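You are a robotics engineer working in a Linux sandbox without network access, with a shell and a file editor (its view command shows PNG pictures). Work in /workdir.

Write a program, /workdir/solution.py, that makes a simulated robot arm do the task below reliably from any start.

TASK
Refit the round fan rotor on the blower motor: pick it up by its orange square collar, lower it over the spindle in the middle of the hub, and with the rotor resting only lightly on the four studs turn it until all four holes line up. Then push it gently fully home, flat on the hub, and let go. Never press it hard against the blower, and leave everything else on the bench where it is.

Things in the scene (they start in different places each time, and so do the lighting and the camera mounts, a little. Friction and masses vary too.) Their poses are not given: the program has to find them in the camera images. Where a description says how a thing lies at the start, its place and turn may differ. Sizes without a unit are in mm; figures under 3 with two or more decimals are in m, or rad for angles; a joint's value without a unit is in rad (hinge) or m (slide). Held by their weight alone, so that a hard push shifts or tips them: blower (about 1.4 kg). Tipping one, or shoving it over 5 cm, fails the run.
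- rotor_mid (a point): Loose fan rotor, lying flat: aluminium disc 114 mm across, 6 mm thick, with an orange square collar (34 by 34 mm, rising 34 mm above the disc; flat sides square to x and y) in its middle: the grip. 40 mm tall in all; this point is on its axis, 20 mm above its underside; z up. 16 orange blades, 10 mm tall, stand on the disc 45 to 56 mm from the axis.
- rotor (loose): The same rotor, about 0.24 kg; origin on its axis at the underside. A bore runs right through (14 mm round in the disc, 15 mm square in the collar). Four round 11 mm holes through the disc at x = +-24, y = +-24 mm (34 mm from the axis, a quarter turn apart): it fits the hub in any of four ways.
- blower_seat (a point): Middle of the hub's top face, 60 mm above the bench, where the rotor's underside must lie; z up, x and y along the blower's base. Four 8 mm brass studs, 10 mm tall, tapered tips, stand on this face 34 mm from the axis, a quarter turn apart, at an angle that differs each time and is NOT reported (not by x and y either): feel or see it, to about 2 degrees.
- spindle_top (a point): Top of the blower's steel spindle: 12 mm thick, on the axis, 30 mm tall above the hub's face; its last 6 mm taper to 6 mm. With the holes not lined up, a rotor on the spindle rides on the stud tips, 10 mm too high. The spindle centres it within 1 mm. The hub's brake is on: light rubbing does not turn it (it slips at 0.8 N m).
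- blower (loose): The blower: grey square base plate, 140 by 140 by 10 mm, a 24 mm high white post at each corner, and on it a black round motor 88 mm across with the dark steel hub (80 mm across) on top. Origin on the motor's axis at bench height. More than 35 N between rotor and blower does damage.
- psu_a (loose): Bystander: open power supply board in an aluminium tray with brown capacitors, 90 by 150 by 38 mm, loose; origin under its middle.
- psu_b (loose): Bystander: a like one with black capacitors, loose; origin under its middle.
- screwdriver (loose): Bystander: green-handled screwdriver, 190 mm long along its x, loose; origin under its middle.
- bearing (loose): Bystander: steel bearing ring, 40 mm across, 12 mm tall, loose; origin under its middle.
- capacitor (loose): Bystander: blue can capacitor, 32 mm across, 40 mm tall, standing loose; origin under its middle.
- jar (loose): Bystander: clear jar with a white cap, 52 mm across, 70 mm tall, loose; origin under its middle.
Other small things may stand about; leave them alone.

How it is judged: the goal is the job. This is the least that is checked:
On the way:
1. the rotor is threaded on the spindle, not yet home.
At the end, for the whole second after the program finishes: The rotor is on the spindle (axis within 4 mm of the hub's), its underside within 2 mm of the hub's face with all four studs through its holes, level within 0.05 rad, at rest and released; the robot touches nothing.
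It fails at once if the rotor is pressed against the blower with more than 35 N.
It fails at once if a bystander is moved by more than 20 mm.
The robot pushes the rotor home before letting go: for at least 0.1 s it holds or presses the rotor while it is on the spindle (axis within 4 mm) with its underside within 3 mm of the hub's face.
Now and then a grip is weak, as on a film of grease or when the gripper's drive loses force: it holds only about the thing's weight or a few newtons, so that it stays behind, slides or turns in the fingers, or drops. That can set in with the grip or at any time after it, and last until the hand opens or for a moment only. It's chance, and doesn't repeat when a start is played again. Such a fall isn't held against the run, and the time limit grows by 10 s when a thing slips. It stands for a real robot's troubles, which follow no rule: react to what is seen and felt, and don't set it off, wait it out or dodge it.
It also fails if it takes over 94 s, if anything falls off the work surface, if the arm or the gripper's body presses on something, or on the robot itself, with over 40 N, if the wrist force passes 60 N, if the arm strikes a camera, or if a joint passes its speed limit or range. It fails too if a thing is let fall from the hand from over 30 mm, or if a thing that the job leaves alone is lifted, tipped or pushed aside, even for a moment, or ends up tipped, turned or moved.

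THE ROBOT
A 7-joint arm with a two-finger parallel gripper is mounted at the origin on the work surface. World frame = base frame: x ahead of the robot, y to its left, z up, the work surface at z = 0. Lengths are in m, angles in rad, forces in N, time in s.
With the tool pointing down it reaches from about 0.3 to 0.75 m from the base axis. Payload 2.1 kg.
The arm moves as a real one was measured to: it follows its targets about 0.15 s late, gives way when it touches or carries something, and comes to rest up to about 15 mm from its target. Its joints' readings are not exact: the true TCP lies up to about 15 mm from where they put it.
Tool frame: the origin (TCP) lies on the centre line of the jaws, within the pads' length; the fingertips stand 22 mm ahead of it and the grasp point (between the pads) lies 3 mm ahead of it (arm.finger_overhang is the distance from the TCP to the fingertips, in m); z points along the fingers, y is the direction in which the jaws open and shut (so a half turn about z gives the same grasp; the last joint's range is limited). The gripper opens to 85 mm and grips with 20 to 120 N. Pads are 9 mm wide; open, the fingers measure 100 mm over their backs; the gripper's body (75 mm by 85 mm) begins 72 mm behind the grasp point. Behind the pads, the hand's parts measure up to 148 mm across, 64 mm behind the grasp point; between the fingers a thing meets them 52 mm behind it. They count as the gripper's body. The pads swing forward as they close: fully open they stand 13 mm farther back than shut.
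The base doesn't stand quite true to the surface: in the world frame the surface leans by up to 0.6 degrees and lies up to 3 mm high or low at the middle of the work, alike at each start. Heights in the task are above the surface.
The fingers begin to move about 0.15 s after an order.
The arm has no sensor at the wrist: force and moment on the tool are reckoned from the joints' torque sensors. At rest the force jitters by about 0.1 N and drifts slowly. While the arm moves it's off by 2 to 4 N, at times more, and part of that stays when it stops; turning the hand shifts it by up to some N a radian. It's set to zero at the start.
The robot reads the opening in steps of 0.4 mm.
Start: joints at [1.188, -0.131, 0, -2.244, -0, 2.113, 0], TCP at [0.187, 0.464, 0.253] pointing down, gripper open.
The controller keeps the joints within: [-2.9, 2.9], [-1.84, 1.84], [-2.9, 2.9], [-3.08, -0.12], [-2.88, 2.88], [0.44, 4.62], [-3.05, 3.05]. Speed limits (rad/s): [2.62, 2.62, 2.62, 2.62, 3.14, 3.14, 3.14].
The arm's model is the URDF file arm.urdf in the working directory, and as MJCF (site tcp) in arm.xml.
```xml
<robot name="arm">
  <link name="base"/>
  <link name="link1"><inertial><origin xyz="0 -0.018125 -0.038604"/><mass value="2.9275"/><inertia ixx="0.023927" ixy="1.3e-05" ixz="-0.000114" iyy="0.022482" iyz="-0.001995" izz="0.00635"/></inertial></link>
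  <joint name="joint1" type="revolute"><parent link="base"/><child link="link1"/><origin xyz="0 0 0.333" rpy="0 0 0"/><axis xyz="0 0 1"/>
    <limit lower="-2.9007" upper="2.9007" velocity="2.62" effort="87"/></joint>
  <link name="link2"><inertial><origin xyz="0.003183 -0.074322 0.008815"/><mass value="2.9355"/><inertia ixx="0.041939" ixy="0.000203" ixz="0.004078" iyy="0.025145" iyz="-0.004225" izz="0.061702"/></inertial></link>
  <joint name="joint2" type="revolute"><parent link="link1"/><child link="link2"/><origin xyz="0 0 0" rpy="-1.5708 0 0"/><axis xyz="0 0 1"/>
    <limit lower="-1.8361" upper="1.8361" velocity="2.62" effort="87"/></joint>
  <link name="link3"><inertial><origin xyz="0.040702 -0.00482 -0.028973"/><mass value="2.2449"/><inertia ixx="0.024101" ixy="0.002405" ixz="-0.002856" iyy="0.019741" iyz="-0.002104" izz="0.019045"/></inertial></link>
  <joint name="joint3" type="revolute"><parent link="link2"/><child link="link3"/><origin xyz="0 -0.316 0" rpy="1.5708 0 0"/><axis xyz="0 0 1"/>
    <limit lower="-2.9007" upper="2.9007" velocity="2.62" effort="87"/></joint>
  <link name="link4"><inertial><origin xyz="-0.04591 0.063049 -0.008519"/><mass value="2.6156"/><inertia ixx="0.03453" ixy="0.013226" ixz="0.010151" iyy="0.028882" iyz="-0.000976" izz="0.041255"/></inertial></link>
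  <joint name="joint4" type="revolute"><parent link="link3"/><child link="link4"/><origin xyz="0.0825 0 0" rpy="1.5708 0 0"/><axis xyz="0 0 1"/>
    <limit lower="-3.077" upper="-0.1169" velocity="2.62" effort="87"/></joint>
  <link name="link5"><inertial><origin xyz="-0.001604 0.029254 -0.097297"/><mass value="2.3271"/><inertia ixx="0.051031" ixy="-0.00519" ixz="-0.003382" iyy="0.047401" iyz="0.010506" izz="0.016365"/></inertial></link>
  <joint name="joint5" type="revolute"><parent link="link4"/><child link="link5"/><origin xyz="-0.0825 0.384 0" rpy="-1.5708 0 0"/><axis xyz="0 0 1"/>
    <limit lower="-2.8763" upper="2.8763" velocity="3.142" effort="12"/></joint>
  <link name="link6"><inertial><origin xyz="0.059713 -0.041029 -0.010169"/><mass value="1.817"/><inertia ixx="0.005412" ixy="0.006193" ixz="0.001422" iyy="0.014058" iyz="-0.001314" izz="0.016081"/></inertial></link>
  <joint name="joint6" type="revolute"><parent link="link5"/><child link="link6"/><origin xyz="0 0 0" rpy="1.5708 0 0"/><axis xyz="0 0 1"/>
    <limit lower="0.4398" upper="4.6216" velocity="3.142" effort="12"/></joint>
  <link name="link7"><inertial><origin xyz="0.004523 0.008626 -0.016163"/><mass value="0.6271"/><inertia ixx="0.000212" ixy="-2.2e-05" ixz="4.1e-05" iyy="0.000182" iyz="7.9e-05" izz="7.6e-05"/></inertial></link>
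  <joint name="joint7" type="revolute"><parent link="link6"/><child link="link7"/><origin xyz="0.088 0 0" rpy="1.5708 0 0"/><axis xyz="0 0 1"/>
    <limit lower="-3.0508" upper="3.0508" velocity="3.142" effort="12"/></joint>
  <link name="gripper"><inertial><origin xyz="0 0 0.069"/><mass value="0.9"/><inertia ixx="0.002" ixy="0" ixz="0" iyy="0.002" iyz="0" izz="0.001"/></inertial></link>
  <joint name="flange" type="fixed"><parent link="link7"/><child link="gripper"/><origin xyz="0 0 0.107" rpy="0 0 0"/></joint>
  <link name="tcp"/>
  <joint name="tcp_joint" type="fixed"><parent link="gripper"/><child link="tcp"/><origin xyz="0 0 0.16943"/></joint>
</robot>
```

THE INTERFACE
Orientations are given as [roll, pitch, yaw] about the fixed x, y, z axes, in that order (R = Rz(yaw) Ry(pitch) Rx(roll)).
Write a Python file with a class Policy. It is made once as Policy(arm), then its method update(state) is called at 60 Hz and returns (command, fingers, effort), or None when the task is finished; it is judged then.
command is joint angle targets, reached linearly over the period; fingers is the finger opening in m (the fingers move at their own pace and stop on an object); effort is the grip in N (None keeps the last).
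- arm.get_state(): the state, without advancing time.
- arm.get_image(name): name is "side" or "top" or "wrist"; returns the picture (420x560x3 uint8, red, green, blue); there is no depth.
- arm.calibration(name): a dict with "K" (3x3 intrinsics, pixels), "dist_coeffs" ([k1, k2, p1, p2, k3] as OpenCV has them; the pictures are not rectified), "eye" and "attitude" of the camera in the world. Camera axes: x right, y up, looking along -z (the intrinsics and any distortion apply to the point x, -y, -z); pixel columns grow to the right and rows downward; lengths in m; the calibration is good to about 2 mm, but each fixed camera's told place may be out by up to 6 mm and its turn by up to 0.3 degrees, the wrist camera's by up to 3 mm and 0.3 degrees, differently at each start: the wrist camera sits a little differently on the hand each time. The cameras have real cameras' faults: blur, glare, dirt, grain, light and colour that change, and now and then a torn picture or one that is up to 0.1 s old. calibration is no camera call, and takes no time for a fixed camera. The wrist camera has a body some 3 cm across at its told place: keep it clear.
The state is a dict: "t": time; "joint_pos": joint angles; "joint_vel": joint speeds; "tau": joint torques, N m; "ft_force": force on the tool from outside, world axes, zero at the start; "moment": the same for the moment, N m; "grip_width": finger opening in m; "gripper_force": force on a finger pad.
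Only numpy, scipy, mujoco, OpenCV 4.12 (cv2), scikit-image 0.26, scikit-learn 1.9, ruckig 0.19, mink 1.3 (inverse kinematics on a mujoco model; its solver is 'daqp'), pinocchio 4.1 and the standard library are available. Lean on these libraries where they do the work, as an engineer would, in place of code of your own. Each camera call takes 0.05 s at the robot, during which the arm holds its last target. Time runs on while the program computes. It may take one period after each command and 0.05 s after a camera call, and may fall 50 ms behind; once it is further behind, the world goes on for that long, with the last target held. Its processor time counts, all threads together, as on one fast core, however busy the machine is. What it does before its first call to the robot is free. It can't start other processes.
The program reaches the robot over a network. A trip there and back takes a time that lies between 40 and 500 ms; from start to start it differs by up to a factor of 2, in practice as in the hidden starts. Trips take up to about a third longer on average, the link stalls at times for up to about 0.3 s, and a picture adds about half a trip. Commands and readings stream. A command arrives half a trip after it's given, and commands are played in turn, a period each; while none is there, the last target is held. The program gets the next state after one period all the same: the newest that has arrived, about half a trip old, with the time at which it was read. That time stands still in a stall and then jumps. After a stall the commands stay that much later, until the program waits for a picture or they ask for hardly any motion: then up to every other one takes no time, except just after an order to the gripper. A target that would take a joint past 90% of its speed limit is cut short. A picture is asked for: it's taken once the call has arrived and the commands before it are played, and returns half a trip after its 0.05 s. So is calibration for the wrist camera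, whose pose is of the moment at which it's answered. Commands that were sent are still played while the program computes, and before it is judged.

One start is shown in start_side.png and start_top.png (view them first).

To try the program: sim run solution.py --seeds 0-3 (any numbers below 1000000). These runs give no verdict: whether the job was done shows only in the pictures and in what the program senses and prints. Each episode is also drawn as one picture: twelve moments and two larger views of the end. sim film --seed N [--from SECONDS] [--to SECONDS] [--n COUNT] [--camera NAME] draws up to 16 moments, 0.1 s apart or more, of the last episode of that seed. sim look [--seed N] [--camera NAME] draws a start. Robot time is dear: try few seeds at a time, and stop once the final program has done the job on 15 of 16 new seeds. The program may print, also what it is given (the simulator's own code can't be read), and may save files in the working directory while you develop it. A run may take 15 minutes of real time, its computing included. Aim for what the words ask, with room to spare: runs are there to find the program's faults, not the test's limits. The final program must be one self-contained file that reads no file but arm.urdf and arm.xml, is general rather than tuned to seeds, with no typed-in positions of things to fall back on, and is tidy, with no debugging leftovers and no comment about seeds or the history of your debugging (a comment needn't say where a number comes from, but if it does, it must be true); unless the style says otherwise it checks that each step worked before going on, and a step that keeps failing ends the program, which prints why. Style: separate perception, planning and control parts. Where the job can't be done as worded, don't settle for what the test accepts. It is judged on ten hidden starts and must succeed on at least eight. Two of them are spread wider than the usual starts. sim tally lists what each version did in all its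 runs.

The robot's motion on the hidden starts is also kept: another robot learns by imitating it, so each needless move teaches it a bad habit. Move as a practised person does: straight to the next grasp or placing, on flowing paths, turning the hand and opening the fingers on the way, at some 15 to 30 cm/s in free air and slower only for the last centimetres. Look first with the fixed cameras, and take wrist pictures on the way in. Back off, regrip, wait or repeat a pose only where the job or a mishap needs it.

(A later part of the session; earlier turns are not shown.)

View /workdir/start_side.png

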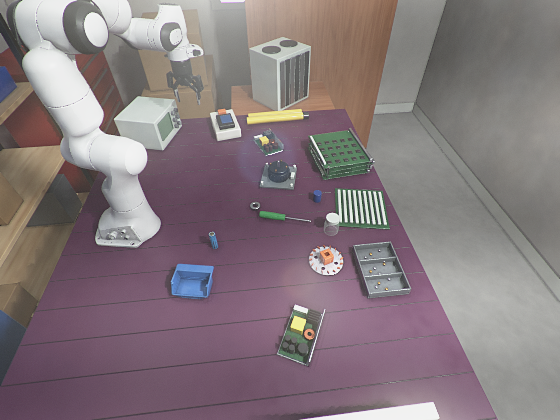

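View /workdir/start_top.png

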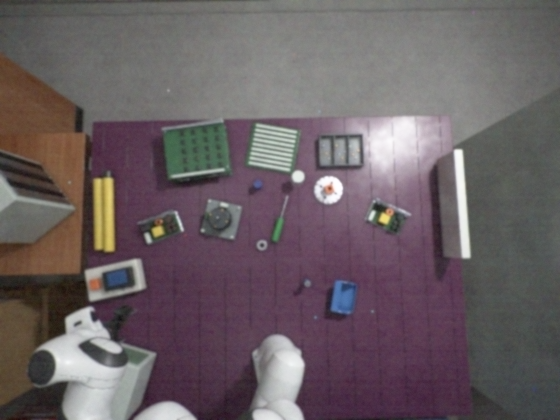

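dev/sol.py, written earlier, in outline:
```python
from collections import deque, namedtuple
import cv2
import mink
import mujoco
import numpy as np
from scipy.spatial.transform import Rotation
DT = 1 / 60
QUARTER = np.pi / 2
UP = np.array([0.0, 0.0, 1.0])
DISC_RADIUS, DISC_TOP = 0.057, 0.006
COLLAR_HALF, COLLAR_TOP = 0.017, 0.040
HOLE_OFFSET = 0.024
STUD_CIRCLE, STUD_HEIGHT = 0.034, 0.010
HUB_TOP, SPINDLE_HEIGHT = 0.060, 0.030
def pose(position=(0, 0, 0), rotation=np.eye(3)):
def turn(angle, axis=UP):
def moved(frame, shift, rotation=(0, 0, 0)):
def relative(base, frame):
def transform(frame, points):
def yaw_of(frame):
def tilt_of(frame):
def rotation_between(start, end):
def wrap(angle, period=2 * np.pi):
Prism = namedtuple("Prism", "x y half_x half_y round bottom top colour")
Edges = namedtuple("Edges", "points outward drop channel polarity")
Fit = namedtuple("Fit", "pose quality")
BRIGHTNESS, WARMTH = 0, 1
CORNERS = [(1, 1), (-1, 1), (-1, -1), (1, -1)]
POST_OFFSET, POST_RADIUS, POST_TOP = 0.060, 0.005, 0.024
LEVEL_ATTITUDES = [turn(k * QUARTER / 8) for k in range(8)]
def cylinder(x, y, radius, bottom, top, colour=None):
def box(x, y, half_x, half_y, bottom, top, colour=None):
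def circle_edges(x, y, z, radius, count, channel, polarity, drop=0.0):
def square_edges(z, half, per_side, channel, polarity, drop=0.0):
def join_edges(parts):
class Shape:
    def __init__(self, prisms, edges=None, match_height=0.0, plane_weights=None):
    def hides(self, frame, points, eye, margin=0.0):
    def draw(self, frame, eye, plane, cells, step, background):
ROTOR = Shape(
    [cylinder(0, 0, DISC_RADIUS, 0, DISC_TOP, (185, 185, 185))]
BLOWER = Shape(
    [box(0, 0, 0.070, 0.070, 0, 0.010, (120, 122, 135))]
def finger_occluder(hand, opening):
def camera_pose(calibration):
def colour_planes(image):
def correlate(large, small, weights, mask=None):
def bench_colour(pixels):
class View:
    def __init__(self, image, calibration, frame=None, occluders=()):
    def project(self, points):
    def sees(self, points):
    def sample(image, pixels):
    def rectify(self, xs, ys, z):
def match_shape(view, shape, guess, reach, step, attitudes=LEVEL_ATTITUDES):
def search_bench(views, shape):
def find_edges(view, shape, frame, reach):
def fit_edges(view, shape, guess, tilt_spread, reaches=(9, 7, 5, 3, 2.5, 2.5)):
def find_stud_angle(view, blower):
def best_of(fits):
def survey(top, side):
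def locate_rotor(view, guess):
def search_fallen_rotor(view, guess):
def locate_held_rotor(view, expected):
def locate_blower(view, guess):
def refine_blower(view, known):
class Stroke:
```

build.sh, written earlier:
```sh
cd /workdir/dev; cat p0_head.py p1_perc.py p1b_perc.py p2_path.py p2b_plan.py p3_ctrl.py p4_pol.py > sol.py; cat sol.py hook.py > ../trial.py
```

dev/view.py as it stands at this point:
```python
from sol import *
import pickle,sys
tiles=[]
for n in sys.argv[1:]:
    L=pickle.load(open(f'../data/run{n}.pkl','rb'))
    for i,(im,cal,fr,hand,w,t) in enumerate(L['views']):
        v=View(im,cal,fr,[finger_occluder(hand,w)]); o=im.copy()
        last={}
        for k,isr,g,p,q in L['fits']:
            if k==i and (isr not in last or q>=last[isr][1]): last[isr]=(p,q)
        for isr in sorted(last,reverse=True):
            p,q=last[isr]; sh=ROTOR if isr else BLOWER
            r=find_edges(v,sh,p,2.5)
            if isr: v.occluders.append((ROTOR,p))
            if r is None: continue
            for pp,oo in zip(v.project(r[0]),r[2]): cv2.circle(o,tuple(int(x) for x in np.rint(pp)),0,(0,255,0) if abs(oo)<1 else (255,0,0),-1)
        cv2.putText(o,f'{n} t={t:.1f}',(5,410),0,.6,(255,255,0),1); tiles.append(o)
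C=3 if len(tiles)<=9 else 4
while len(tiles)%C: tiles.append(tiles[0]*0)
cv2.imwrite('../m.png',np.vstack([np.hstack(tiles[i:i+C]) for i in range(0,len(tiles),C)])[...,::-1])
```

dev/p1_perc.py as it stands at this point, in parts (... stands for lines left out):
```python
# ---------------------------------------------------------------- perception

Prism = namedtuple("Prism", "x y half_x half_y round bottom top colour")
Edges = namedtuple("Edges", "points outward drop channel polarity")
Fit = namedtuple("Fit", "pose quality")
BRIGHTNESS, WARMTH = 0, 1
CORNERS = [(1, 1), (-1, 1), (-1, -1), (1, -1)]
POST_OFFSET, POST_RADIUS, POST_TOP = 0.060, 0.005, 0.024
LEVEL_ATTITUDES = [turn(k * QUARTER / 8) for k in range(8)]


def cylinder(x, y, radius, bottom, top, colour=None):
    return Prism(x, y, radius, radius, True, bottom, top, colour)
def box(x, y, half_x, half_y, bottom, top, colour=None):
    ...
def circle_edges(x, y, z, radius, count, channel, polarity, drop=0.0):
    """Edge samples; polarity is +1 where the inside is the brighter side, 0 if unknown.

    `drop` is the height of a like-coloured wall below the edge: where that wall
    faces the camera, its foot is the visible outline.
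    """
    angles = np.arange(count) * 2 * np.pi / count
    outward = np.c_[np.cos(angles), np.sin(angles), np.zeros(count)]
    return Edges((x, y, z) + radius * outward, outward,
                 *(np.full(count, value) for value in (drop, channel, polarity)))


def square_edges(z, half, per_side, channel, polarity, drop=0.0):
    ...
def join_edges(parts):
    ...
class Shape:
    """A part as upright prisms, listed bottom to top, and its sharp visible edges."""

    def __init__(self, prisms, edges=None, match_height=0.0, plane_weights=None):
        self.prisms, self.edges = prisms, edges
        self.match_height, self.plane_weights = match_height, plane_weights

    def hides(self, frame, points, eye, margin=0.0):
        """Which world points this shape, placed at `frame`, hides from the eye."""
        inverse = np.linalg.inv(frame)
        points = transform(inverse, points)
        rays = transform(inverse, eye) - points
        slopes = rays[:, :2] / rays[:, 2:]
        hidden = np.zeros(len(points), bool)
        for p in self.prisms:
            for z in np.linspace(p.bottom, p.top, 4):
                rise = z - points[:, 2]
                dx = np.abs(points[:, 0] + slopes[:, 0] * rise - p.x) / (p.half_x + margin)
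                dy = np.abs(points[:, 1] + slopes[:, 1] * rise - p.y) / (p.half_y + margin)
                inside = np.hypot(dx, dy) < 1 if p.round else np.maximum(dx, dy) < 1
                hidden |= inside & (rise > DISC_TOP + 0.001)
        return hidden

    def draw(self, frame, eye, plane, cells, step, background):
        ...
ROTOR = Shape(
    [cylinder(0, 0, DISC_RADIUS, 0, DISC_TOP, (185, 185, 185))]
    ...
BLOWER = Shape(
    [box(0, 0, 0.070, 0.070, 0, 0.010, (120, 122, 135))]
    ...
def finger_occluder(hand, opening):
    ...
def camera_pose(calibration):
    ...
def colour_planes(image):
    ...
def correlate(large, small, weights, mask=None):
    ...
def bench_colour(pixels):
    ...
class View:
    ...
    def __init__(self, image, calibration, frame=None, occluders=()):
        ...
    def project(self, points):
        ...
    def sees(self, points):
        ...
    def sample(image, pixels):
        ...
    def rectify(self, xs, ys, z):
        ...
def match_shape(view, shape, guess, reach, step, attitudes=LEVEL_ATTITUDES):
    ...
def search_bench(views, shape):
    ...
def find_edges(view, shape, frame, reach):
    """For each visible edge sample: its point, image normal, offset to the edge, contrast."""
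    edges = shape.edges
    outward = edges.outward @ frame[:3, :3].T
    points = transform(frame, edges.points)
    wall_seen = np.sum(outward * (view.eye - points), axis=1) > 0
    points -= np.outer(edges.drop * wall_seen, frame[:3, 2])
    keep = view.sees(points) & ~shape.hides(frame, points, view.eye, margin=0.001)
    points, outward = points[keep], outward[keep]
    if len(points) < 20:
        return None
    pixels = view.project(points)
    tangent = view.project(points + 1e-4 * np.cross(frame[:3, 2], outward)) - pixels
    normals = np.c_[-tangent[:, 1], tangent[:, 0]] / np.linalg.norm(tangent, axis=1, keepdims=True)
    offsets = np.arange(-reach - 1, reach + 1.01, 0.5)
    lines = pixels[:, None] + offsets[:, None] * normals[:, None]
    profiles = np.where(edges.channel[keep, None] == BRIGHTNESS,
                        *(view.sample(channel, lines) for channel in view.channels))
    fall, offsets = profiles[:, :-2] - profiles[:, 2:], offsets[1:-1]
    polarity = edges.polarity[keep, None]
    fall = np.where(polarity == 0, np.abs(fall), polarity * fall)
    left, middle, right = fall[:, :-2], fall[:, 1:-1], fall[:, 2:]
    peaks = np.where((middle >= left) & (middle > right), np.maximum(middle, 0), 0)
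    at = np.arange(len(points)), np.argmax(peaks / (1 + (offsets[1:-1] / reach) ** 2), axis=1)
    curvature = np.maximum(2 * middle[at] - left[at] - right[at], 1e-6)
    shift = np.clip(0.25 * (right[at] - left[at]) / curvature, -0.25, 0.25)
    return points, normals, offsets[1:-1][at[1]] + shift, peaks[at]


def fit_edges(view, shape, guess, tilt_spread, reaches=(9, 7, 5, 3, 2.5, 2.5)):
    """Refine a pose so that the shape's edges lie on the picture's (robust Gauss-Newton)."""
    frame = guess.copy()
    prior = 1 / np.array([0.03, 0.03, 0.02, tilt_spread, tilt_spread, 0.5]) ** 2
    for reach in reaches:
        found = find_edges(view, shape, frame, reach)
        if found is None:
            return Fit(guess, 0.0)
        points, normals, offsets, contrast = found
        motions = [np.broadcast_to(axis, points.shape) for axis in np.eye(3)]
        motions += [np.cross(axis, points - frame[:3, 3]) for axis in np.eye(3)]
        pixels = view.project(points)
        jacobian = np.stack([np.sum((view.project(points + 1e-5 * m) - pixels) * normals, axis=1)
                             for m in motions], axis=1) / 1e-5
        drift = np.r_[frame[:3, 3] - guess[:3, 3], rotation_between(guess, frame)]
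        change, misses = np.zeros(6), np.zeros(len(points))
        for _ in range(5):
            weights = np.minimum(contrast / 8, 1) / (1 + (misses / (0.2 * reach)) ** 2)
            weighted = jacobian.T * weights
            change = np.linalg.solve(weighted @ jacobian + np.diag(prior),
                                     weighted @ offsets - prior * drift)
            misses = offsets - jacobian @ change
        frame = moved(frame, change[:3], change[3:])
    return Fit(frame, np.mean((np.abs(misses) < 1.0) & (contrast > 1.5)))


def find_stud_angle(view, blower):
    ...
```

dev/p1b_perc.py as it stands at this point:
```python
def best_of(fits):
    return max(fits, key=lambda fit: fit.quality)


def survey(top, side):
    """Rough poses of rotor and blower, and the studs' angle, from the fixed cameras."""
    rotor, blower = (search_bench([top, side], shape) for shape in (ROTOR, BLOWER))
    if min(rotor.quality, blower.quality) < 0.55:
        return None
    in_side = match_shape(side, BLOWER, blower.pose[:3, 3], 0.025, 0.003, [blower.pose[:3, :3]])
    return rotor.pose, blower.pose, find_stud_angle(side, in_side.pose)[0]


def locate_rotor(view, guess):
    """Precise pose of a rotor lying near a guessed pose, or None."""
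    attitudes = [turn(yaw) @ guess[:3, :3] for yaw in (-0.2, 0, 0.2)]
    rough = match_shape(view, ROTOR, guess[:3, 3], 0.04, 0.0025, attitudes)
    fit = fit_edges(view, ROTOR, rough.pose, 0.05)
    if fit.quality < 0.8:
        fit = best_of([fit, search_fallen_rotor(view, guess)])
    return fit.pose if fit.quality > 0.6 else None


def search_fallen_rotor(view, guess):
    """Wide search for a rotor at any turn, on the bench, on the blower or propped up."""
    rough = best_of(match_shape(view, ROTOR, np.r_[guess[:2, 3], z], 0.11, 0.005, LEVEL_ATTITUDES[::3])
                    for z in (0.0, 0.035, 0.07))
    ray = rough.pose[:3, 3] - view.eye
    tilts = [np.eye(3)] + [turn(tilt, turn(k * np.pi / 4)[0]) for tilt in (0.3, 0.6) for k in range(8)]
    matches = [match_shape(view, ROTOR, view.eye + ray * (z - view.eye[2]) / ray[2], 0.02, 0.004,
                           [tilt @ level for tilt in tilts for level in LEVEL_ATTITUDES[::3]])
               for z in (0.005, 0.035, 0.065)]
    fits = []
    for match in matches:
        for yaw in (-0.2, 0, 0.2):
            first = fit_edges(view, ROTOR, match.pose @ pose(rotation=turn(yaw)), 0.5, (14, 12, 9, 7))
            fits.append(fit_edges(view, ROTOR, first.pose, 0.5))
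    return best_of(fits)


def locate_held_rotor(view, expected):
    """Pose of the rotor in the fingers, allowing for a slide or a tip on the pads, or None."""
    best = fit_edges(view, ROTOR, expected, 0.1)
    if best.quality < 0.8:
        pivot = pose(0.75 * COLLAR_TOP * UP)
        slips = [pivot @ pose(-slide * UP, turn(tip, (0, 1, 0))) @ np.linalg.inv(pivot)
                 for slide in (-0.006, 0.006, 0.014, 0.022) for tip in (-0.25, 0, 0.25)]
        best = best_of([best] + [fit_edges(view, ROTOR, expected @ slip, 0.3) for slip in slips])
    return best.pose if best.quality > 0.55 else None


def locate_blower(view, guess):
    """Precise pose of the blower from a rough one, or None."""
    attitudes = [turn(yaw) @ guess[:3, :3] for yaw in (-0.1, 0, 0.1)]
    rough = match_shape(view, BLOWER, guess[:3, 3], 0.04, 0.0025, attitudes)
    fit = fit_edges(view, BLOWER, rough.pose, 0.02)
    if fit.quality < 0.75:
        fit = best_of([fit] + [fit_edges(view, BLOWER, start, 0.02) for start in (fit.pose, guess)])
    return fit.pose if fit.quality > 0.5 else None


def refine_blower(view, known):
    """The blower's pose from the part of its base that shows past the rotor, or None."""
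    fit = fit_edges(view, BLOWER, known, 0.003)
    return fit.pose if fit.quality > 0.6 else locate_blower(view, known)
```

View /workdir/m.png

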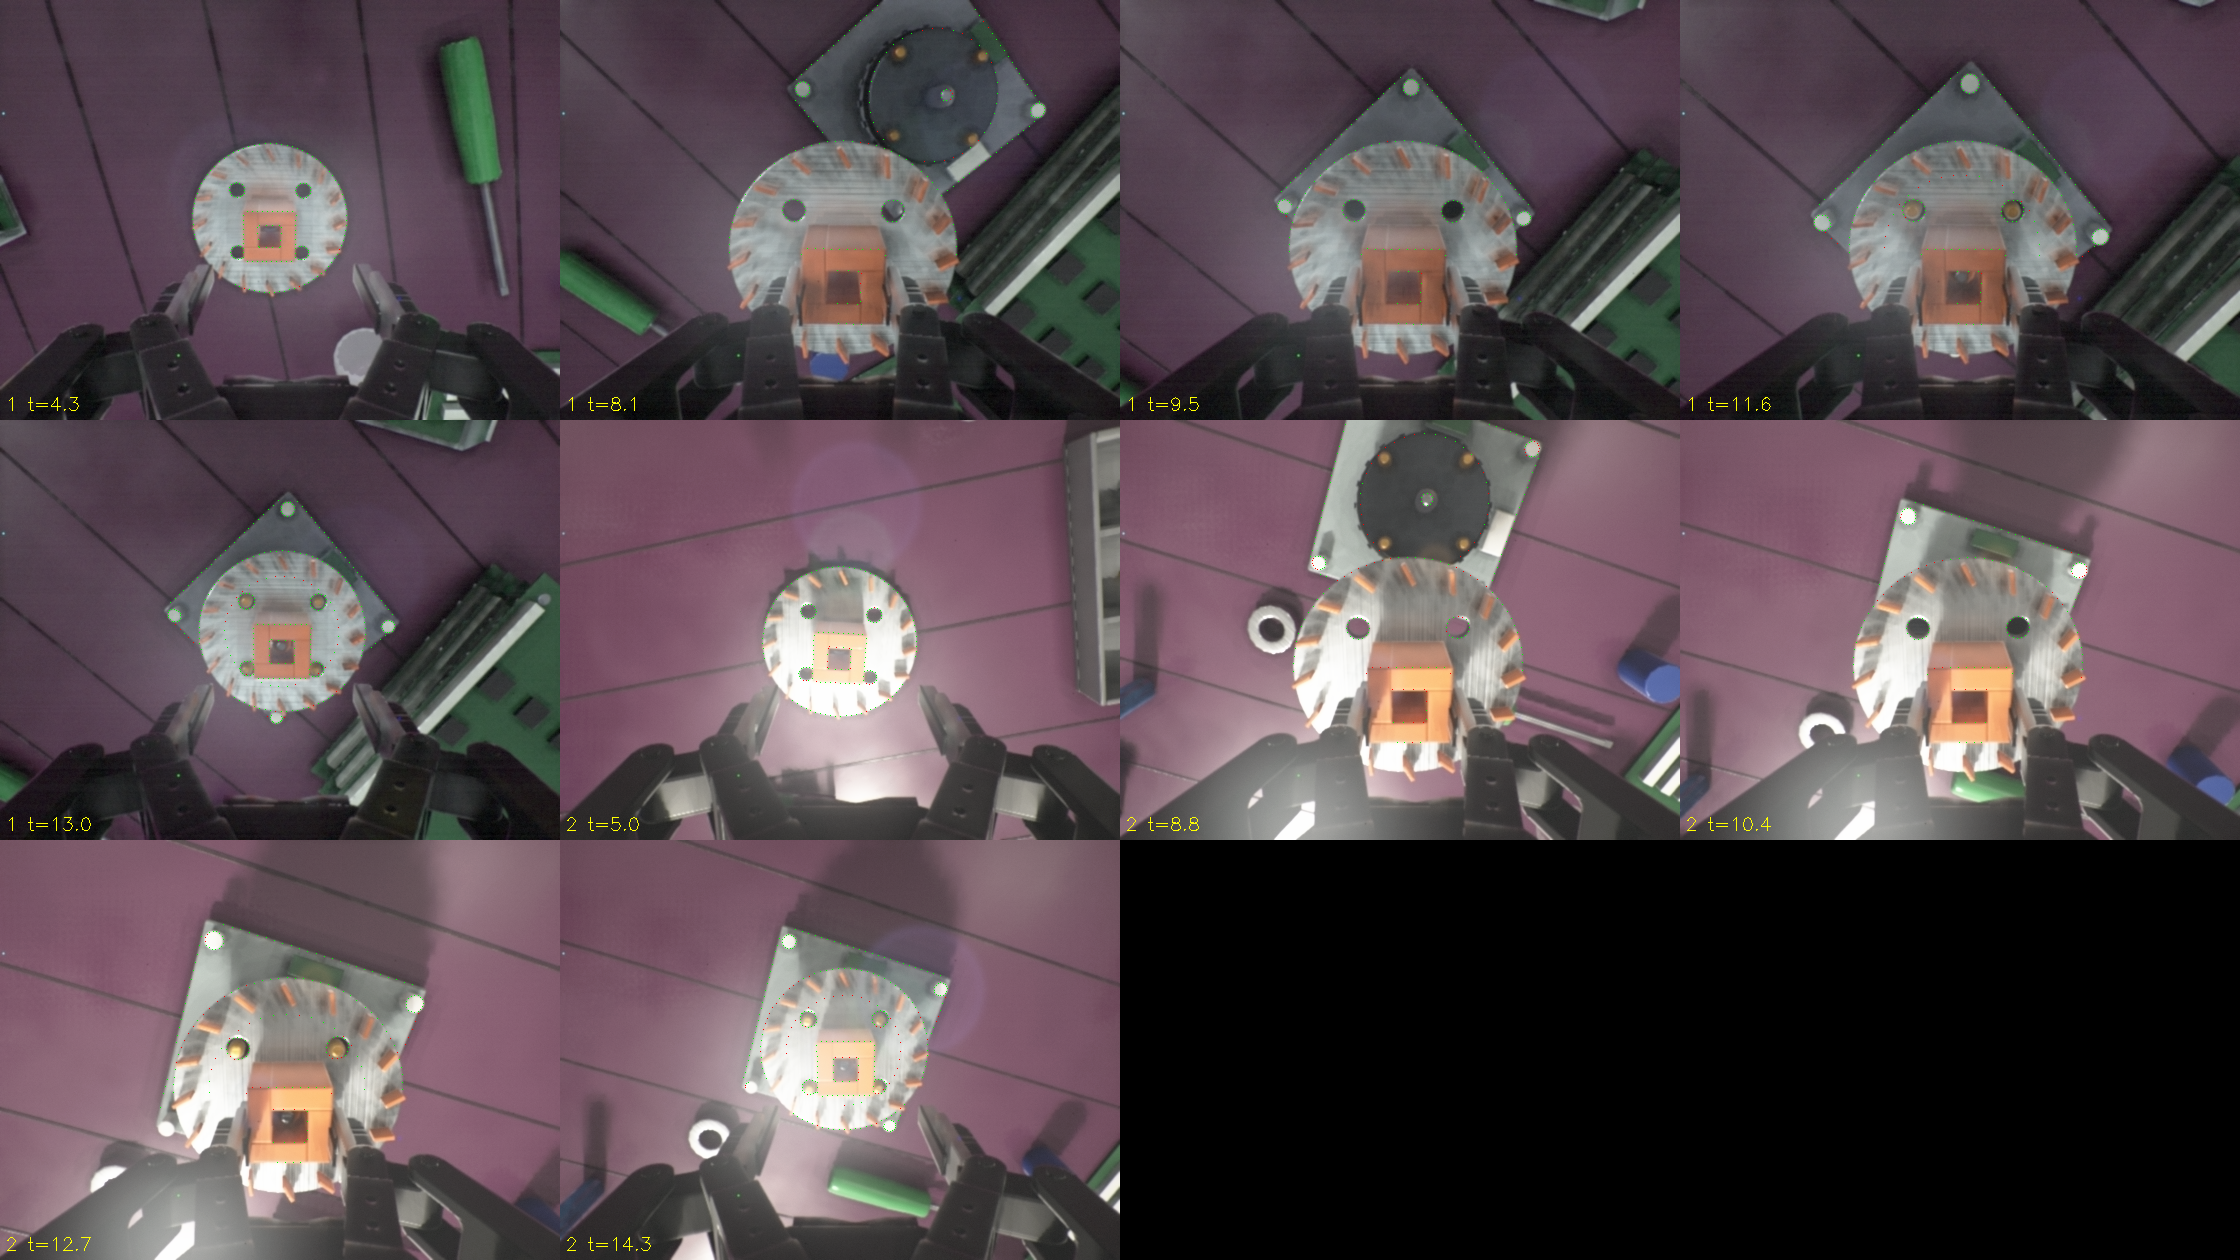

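```bash
cd /workdir/dev; cat > refit.py <<'E'
from sol import *
import pickle,sys
np.set_printoptions(precision=1,suppress=True,linewidth=200,floatmode='fixed')
for n in sys.argv[1:]:
    L=pickle.load(open(f'../data/run{n}.pkl','rb'))
    for i,(im,cal,fr,hand,w,t) in enumerate(L['views']):
        v=View(im,cal,fr,[finger_occluder(hand,w)]); last={}; s=f'{n}.{i}'
        for k,isr,g,p,q in L['fits']:
            if k==i and (isr not in last or q>=last[isr][1]+.05): last[isr]=(p,q,g)
        for isr in sorted(last,reverse=True):
            p,q,g=last[isr]; f=fit_edges(v,ROTOR if isr else BLOWER,g,.1 if isr else .02 if i==1 else .003)
            if isr: v.occluders.append((ROTOR,f.pose)); R=f.pose; o=relative(hand,f.pose)[:3,3]
            else: o=relative(f.pose,R)[:3,3]
            s+=f' | {q:.2f}->{f.quality:.2f} d{(f.pose-p)[:3,3]*1e3} {f.pose[:3,3]*1e3} rel{o*1e3}'
        print(s)
E
python3 - <<'E'
s=open('p1_perc.py').read()
s=s.replace('''    def hides(self, frame, points, eye, margin=0.0):
        """Which world points this shape, placed at `frame`, hides from the eye."""''','''    def hides(self, frame, points, eye, margin, least_rise=0.0):
        """Which world points are hidden by parts of the shape over `least_rise` above them."""''').replace("(rise > DISC_TOP + 0.001)","(rise > least_rise)").replace("view.eye, margin=0.001)","view.eye, 0.001, DISC_TOP + 0.001)")
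s=s.replace('''    """For each visible edge sample: its point, image normal, offset to the edge, contrast."""''','''    """For each visible edge sample: its point, image normal, offset to the edge, and contrast.

    The contrast is positive where the inside is the brighter side.
    """''')
s=s.replace('''    fall, offsets = profiles[:, :-2] - profiles[:, 2:], offsets[1:-1]
    polarity = edges.polarity[keep, None]
    fall = np.where(polarity == 0, np.abs(fall), polarity * fall)
    left, middle, right = fall[:, :-2], fall[:, 1:-1], fall[:, 2:]
''','''    fall, offsets = profiles[:, :-2] - profiles[:, 2:], offsets[2:-2]
    polarity = edges.polarity[keep, None]
    strength = np.where(polarity == 0, np.abs(fall), polarity * fall)
    left, middle, right = strength[:, :-2], strength[:, 1:-1], strength[:, 2:]
''').replace("(offsets[1:-1] / reach)","(offsets / reach)").replace("offsets[1:-1][at[1]] + shift, peaks[at]","offsets[at[1]] + shift, peaks[at] * np.sign(fall[:, 1:-1][at])")
s=s.replace('''    """Refine a pose so that the shape's edges lie on the picture's (robust Gauss-Newton)."""''','''    """Refine a pose so that the shape's edges lie on the picture's (robust Gauss-Newton).

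    A seventh unknown is the bloom: how far, in pixels, glare spreads over strong edges.
    """''').replace("tilt_spread, 0.5])","tilt_spread, 0.5, 0.5])")
s=s.replace('''        drift = np.r_[frame[:3, 3] - guess[:3, 3], rotation_between(guess, frame)]
        change, misses = np.zeros(6), np.zeros(len(points))
''','''        jacobian = np.c_[jacobian, np.tanh(contrast / 25)]
        contrast = np.abs(contrast)
        drift = np.r_[frame[:3, 3] - guess[:3, 3], rotation_between(guess, frame), 0]
        misses = np.zeros(len(points))
''').replace("change[3:])","change[3:6])")
s=s.replace("    return Fit(frame, np.mean(","    if DBG: print('bloom %.2f'%change[6],end=' ')#DBG\n    return Fit(frame, np.mean(").replace("BRIGHTNESS, WARMTH = 0, 1","BRIGHTNESS, WARMTH = 0, 1\nDBG=0#DBG")
open('p1_perc.py','w').write(s)
E
sh build.sh; sed -i 's/^for n in sys/import sol; sol.DBG=1\n&/' refit.py; python3 refit.py 1 2
python3 -c "
from sol import *
import pickle
L=pickle.load(open('../data/run2.pkl','rb')); T=[]
for i in (1,3):
    im,cal,fr,hand,w,t=L['views'][i]; v=View(im,cal,fr,[finger_occluder(hand,w)]); o=cv2.resize(im,None,fx=3,fy=3,interpolation=cv2.INTER_CUBIC)
    for isr,sh in ((True,ROTOR),(False,BLOWER)):
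        g=[f[2] for f in L['fits'] if f[0]==i and f[1]==isr][0]; f=fit_edges(v,sh,g,.05); r=find_edges(v,sh,f.pose,2.5); v.occluders.append((sh,f.pose))
        for p,oo in zip(v.project(r[0]),r[2]): cv2.circle(o,tuple(int(x) for x in np.rint(p*3+1)),1,(0,255,0) if abs(oo)<1 else (255,0,0) if oo>0 else (0,0,255),-1)
    T.append(o[:1100,450:1350])
cv2.imwrite('../m.png',np.hstack(T)[...,::-1])"
```

View /workdir/m.png

```text
bloom 0.18 1.0 | 0.98->0.98 d[ 0.1 -0.0 -0.4] [ 575.9 -197.9    7.3] rel[  8.5  11.7 124.8]
bloom -0.11 bloom -0.13 1.1 | 0.95->0.95 d[-0.0  0.0  0.1] [612.6 153.3 127.8] rel[-0.8  2.6 33.5] | 0.87->0.86 d[-0.0 -0.1  0.1] [597.4 247.7   6.0] rel[ 24.2 -94.7 120.1]
bloom 0.23 bloom -0.01 1.2 | 0.97->0.98 d[ 0.1 -0.0 -0.2] [595.8 249.8 107.2] rel[-0.7  2.6 33.9] | 0.99->0.99 d[-0.0  0.0  0.0] [597.2 249.6   8.3] rel[ 0.1 -1.3 98.9]
bloom -0.15 bloom -0.03 1.3 | 0.98->0.99 d[-0.0  0.0  0.1] [596.1 251.1  68.0] rel[-0.8  2.7 33.5] | 0.83->0.95 d[-0.0  0.0 -0.0] [596.4 250.5   8.0] rel[ 0.6 -0.1 60.0]
bloom -0.19 bloom -0.04 1.4 | 0.97->0.98 d[-0.0  0.1  0.3] [596.7 249.6  67.1] rel[ -1.6   2.7 105.6] | 0.79->0.96 d[-0.0 -0.0 -0.0] [597.0 248.8   7.2] rel[ 0.5 -0.1 59.9]
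bloom 0.43 2.0 | 0.90->0.94 d[-0.1 -0.3 -1.0] [ 564.6 -309.1    6.2] rel[ 11.1   4.4 125.3]
bloom 0.18 bloom -0.36 2.1 | 0.70->0.72 d[ 0.0 -0.0 -0.1] [482.0   1.5 127.6] rel[-2.5 -0.0 32.9] | 0.72->0.69 d[-0.1 -0.0  0.7] [467.7  85.4   3.8] rel[ 16.3 -85.1 122.7]
bloom 0.28 bloom 0.15 2.2 | 0.75->0.74 d[ 0.0 -0.0 -0.2] [466.6  86.0 105.6] rel[-2.4 -0.1 32.9] | 0.86->0.92 d[ 0.0 -0.1  0.1] [468.2  87.4   5.1] rel[ -0.3  -2.5 100.5]
bloom 0.10 bloom -0.10 2.3 | 0.74->0.74 d[ 0.0 -0.0 -0.1] [467.1  89.6  65.9] rel[-2.3 -0.1 32.8] | 0.78->0.94 d[-0.1  0.1 -0.1] [467.5  88.5   5.6] rel[ 0.4  0.5 60.3]
bloom 0.16 bloom 0.07 2.4 | 0.83->0.82 d[ 0.0 -0.0 -0.2] [466.7  88.0  65.0] rel[ -3.3   1.2 105.6] | 0.78->0.93 d[ 0.0 -0.0  0.0] [467.4  86.6   4.6] rel[ 0.1  0.8 60.4]
```

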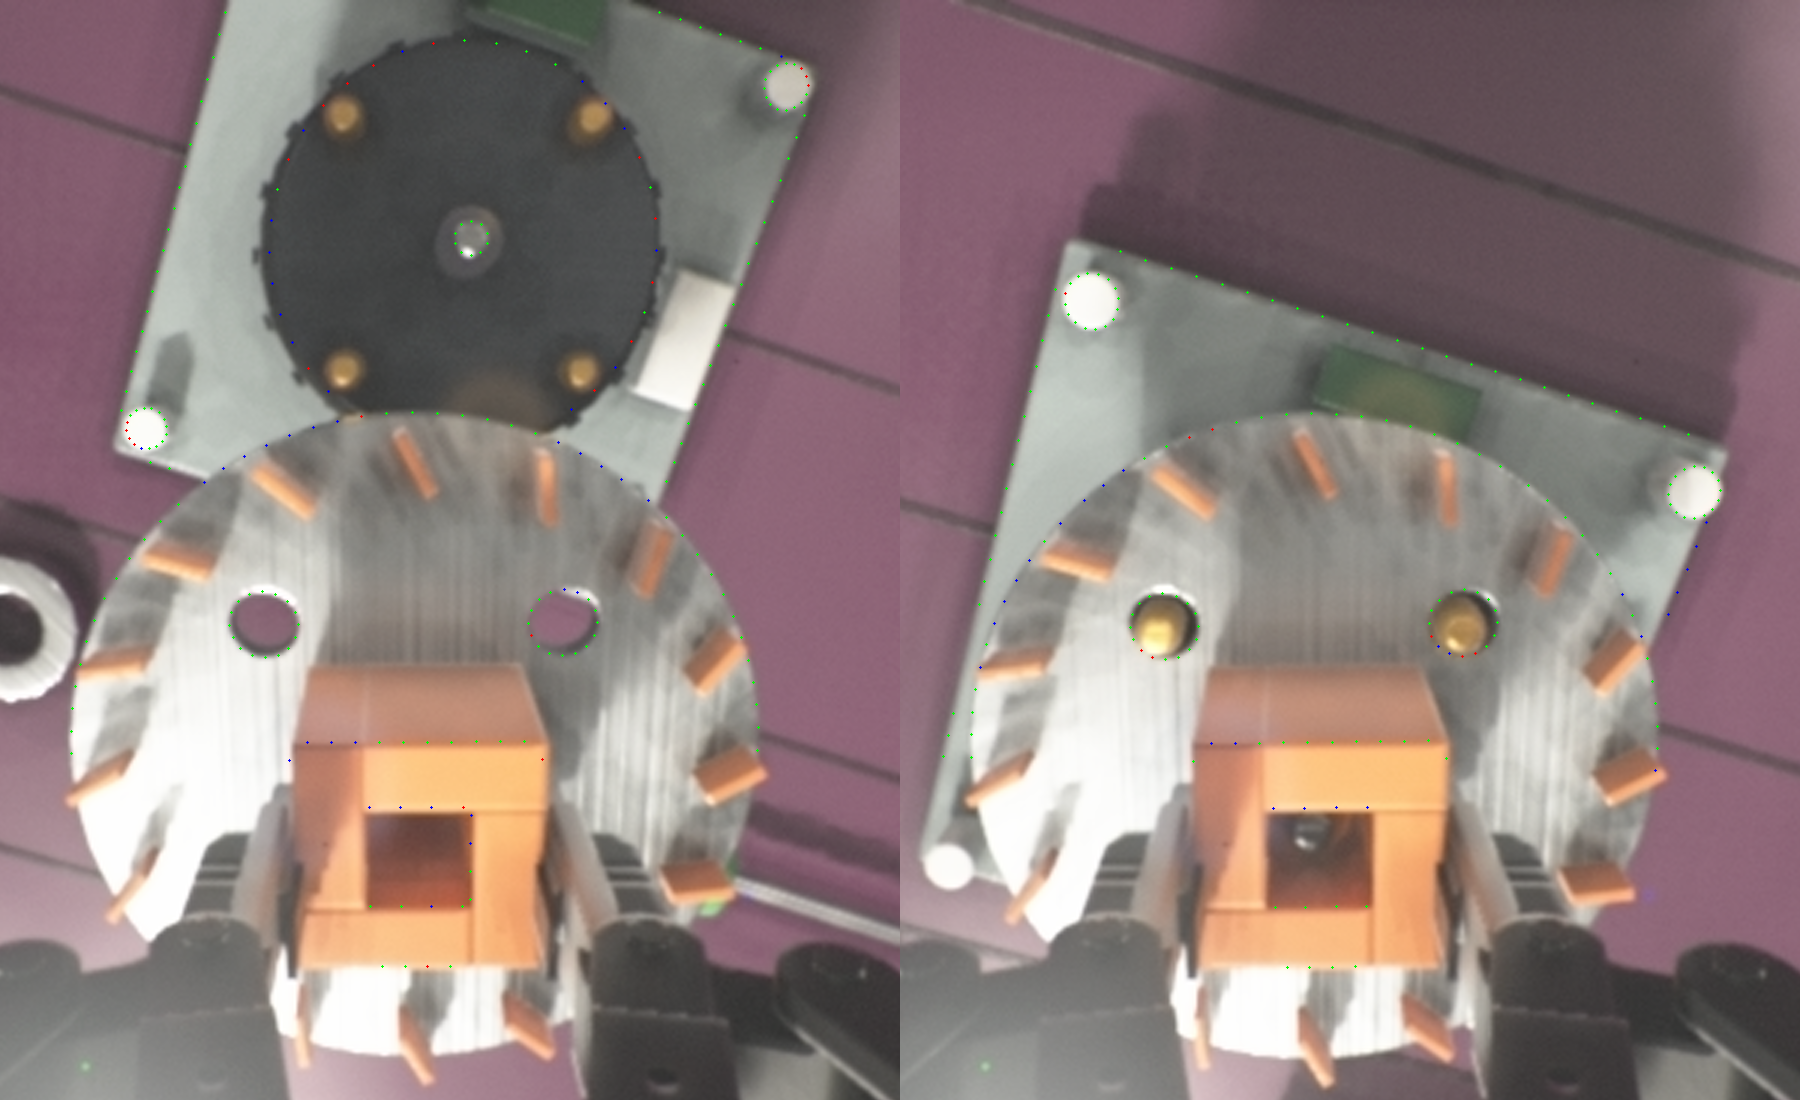

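```bash
cd /workdir/dev; python3 - <<'E'
s=open('p1_perc.py').read()
s=s.replace('''offset to the edge, and contrast.

    The contrast is positive where the inside is the brighter side.
    """''','''offset to the edge, contrast."""''').replace(" * np.sign(fall[:, 1:-1][at])","")
s=s.replace('''(robust Gauss-Newton).

    A seventh unknown is the bloom: how far, in pixels, glare spreads over strong edges.
    """''','''(robust Gauss-Newton)."""''').replace("0.5, 0.5])","0.5])").replace('''        jacobian = np.c_[jacobian, np.tanh(contrast / 25)]
        contrast = np.abs(contrast)
''','').replace("rotation_between(guess, frame), 0]","rotation_between(guess, frame)]").replace("change[3:6]","change[3:]")
s='\n'.join(l for l in s.split('\n') if '#DBG' not in l)
s=s.replace('''    polarity = edges.polarity[keep, None]
    strength = np.where(polarity == 0, np.abs(fall), polarity * fall)
''','''    strength = np.abs(fall) * np.where(edges.polarity[keep, None] * fall < 0, 0.35, 1.0)
''').replace("np.maximum(middle, 0), 0)","middle, 0)").replace("polarity is +1 where the inside is the brighter side, 0 if unknown","polarity is +1 where the inside is usually the brighter, 0 if unknown")
open('p1_perc.py','w').write(s)
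s=open('p1b_perc.py').read()
s=s.replace("if best.quality < 0.8:\n        pivot","if best.quality < 0.72:\n        pivot").replace("if fit.quality < 0.75:","if fit.quality < 0.65:").replace("if fit.quality < 0.8:","if fit.quality < 0.75:").replace("best.quality > 0.55","best.quality > 0.6")
open('p1b_perc.py','w').write(s)
E
sh build.sh; python3 refit.py 1 2; cd ..; sim run trial.py --seeds 6,9,11,17 | grep -v '     fit'
```

```text
1.0 | 0.98->0.98 d[-0.0  0.0  0.0] [ 575.8 -197.9    7.7] rel[  8.4  11.7 124.4]
1.1 | 0.95->0.95 d[0.0 0.0 0.0] [612.6 153.3 127.7] rel[-0.8  2.6 33.5] | 0.87->0.87 d[0.0 0.0 0.0] [597.4 247.7   5.9] rel[ 24.1 -94.7 120.2]
1.2 | 0.97->0.97 d[0.0 0.0 0.0] [595.8 249.8 107.5] rel[-0.7  2.6 33.7] | 0.99->0.99 d[0.0 0.0 0.0] [597.2 249.6   8.3] rel[ 0.0 -1.3 99.1]
1.3 | 0.98->0.98 d[0.0 0.0 0.0] [596.1 251.1  67.9] rel[-0.8  2.7 33.7] | 0.83->0.95 d[-0.0 -0.0 -0.0] [596.4 250.5   8.0] rel[ 0.6 -0.1 59.9]
1.4 | 0.97->0.98 d[-0.0  0.0 -0.0] [596.7 249.5  66.8] rel[ -1.6   2.7 105.9] | 0.79->0.96 d[-0.0 -0.0 -0.1] [597.0 248.8   7.1] rel[ 0.6 -0.1 59.7]
2.0 | 0.90->0.90 d[ 0.0 -0.0 -0.0] [ 564.7 -308.8    7.2] rel[ 10.8   4.4 124.3]
2.1 | 0.70->0.80 d[-0.0  0.0 -0.0] [481.9   1.6 127.7] rel[-2.6  0.0 32.7] | 0.72->0.72 d[0.0 0.0 0.0] [467.8  85.4   3.0] rel[ 16.1 -85.0 123.6]
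2.2 | 0.75->0.83 d[-0.0  0.0  0.1] [466.6  86.0 105.9] rel[-2.5 -0.0 32.7] | 0.86->0.86 d[0.0 0.0 0.0] [468.1  87.5   5.0] rel[ -0.4  -2.5 100.9]
2.3 | 0.74->0.82 d[-0.1  0.1  0.2] [467.0  89.7  66.2] rel[-2.4 -0.0 32.6] | 0.78->0.90 d[-0.0  0.0 -0.1] [467.6  88.5   5.7] rel[ 0.2  0.6 60.5]
2.4 | 0.83->0.88 d[-0.0  0.0  0.1] [466.7  88.1  65.2] rel[ -3.3   1.3 105.4] | 0.78->0.94 d[ 0.0  0.0 -0.1] [467.4  86.7   4.5] rel[ 0.1  0.8 60.8]
seed 6: ran (13.41 s, 0.23 s of it while the program computed)
  peaks (forces smoothed over 0.04 s; joint_speed as a share of its limit): {'wrist_N': 13.01, 'joint_speed': 0.25}
  printed:
    0.05 mount [ -72.3    3.6 -149.6][-15.  -0. -90.]
    0.05 survey [464.4 272.6   0. ][  0.    0.  -11.3] [ 454.7 -245.8    0. ][  0.    0.  -11.3] 14.00
    3.06 pic err [-2.2  0.3  4.4  0.9 -1.7 -7.8]
    7.19 pic err [-1.2  3.5  0.7  3.7  0.6  7.1]
    7.19 look [84.7 43.6 59.7][-0.1 -1.5 -3.7] [ 0.1 -0.8 32. ][-179.5    1.1    0.3]
    7.19 studs 11.00 63.24
    8.47 pic err [ 0.1  1.9  0.5 -2.  -2.  -0.4]
    8.47 look [-0.2 -1.2 43.9][ 0.4 -0.1  0.1] [ 0.1 -0.8 31.6][-179.8    1.1    0.3]
    10.48 pic err [ -0.4  -0.6 -10.9  -3.5   3.5  -4.1]
    10.48 look [ 0.1 -1.   1.5][-0.3 -0.7  0. ] [ 0.2 -0.9 31.6][-179.4    1.6    0.5]
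    10.48 pressed 13.72
    11.99 pic err [ 0.9  0.8 -1.6  2.  -1.3  4.7]
    11.99 look [-0.  -0.9  0.4][-1.   0.1  0.2] None
    The rotor is home.
    saved 4
seed 9: ran (13.82 s, 0.28 s of it while the program computed)
  peaks (forces smoothed over 0.04 s; joint_speed as a share of its limit): {'wrist_N': 8.12, 'joint_speed': 0.29}
  printed:
    0.05 mount [ -72.3    3.6 -149.6][-15.  -0. -90.]
    0.05 survey [ 529.8 -145.4    0. ][ 0.   0.  33.8] [549.9 211.8   0. ][0. 0. 0.] 52.00
    4.03 pic err [-3.   1.7  3.2  0.6  2.4  4.1]
    7.54 pic err [ 0.1 -0.3  0.1  2.   0.8 -0.9]
    7.54 look [ 90.3 -18.8  61.8][ 0.1 -0.2  0.3] [ 0.5 -1.  33.7][179.8   0.4  -0.5]
    7.54 studs 51.50 58.29
    8.85 pic err [-0.3  0.1  0.5  4.6 -0.6 -6. ]
    8.85 look [ 1.4  0.2 39.7][-0.1 -0.4  0.2] [ 0.6 -1.  33.5][179.7   0.5  -0.5]
    10.97 pic err [  0.4   0.2 -10.7   1.9   1.8  -2.3]
    10.97 look [1.  0.3 0.6][ 0.1 -0.2  0.2] [ 0.5 -1.  33.8][179.7   0.5  -0.6]
    10.97 pressed 10.13
    12.41 pic err [ 0.6  0.2 -1.   0.3 -1.5  0.1]
    12.41 look [ 0.8 -0.1  1.3][ 0.2 -0.5 -0.3] None
    The rotor is home.
    saved 5
seed 11: ran (14.58 s, 0.32 s of it while the program computed)
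  peaks (forces smoothed over 0.04 s; joint_speed as a share of its limit): {'wrist_N': 11.59, 'joint_speed': 0.29}
  printed:
    0.09 mount [ -72.3    3.6 -149.6][-15.  -0. -90.]
    0.09 survey [452.8 301.2   0. ][0. 0. 0.] [ 428.4 -261.9    0. ][  0.    0.  -14.4] 53.00
    3.14 pic err [-1.5 -0.5  3.7  1.2 -1.9 -9.3]
    7.93 pic err [ 1.5  5.2  2.7  1.8 -0.1  7.9]
    7.93 look [91.6  4.1 57.4][0.  0.5 2.3] [-1.1 -1.  35.2][-179.8   -1.2    0.3]
    7.93 studs 56.00 83.22
    9.38 pic err [ 1.8  4.   1.9 -3.2 -2.5  3.8]
    9.38 look [-3.   0.2 40.5][ 0.2 -0.2 -0.1] [-1.1 -1.  35.3][-179.8   -1.2    0.2]
    11.57 pic err [ -0.5  -0.8 -10.    0.5   2.4  -4.4]
    11.57 look [-0.6 -0.4  0.8][-0.1  0.3  0.1] [-1.1 -0.9 35. ][-179.9   -1.5    0.2]
    11.57 pressed 12.01
    13.11 pic err [ 0.2 -0.6 -0.7 -0.7  0.9 -1.3]
    13.11 look [-0.6 -0.4  1.9][0.4 1.1 0.3] None
    The rotor is home.
    saved 6
seed 17: ran (13.88 s, 0.23 s of it while the program computed)
  peaks (forces smoothed over 0.04 s; joint_speed as a share of its limit): {'wrist_N': 9.25, 'joint_speed': 0.33}
  printed:
    0.09 mount [ -72.3    3.6 -149.6][-15.  -0. -90.]
    0.09 survey [459.1 259.9   0. ][ 0.   0.  11.3] [ 494.2 -122.5    0. ][0. 0. 0.] 26.50
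    3.28 pic err [ -1.5   0.    4.    1.6  -3.  -11.4]
    7.23 pic err [-0.5  2.1 -0.8  1.7  3.   9.6]
    7.23 look [86.3 35.7 62.1][ 1.8 -1.4  2.3] [-0.7  1.6 32.9][178.5   0.7  -0. ]
    7.23 studs 29.00 80.40
    8.68 pic err [ 0.3  2.5  0.1 -0.2 -1.1  4.1]
    8.68 look [-1.9 -0.8 42.4][-0.  -0.3 -0.3] [-0.7  1.6 32.8][178.6   1.1  -0.1]
    10.86 pic err [ -0.2  -0.8 -11.   -3.5   1.1  -3.8]
    10.86 look [-0.1 -0.3  1.1][-1.  -0.2  0.1] [-0.8  0.9 32.9][179.6   1.1  -0. ]
    10.86 pressed 10.80
    12.49 pic err [ 0.6  0.5 -1.2  2.4 -0.9  4.4]
    12.49 look [-0.2 -0.   0.5][-0.   0.1  0.1] None
    The rotor is home.
    saved 3
seed 6 drawn, picture: /workdir/pics/film_9_6.png
seed 9 drawn, picture: /workdir/pics/film_9_9.png
seed 11 drawn, picture: /workdir/pics/film_9_11.png
seed 17 drawn, picture: /workdir/pics/film_9_17.png
4 run
```

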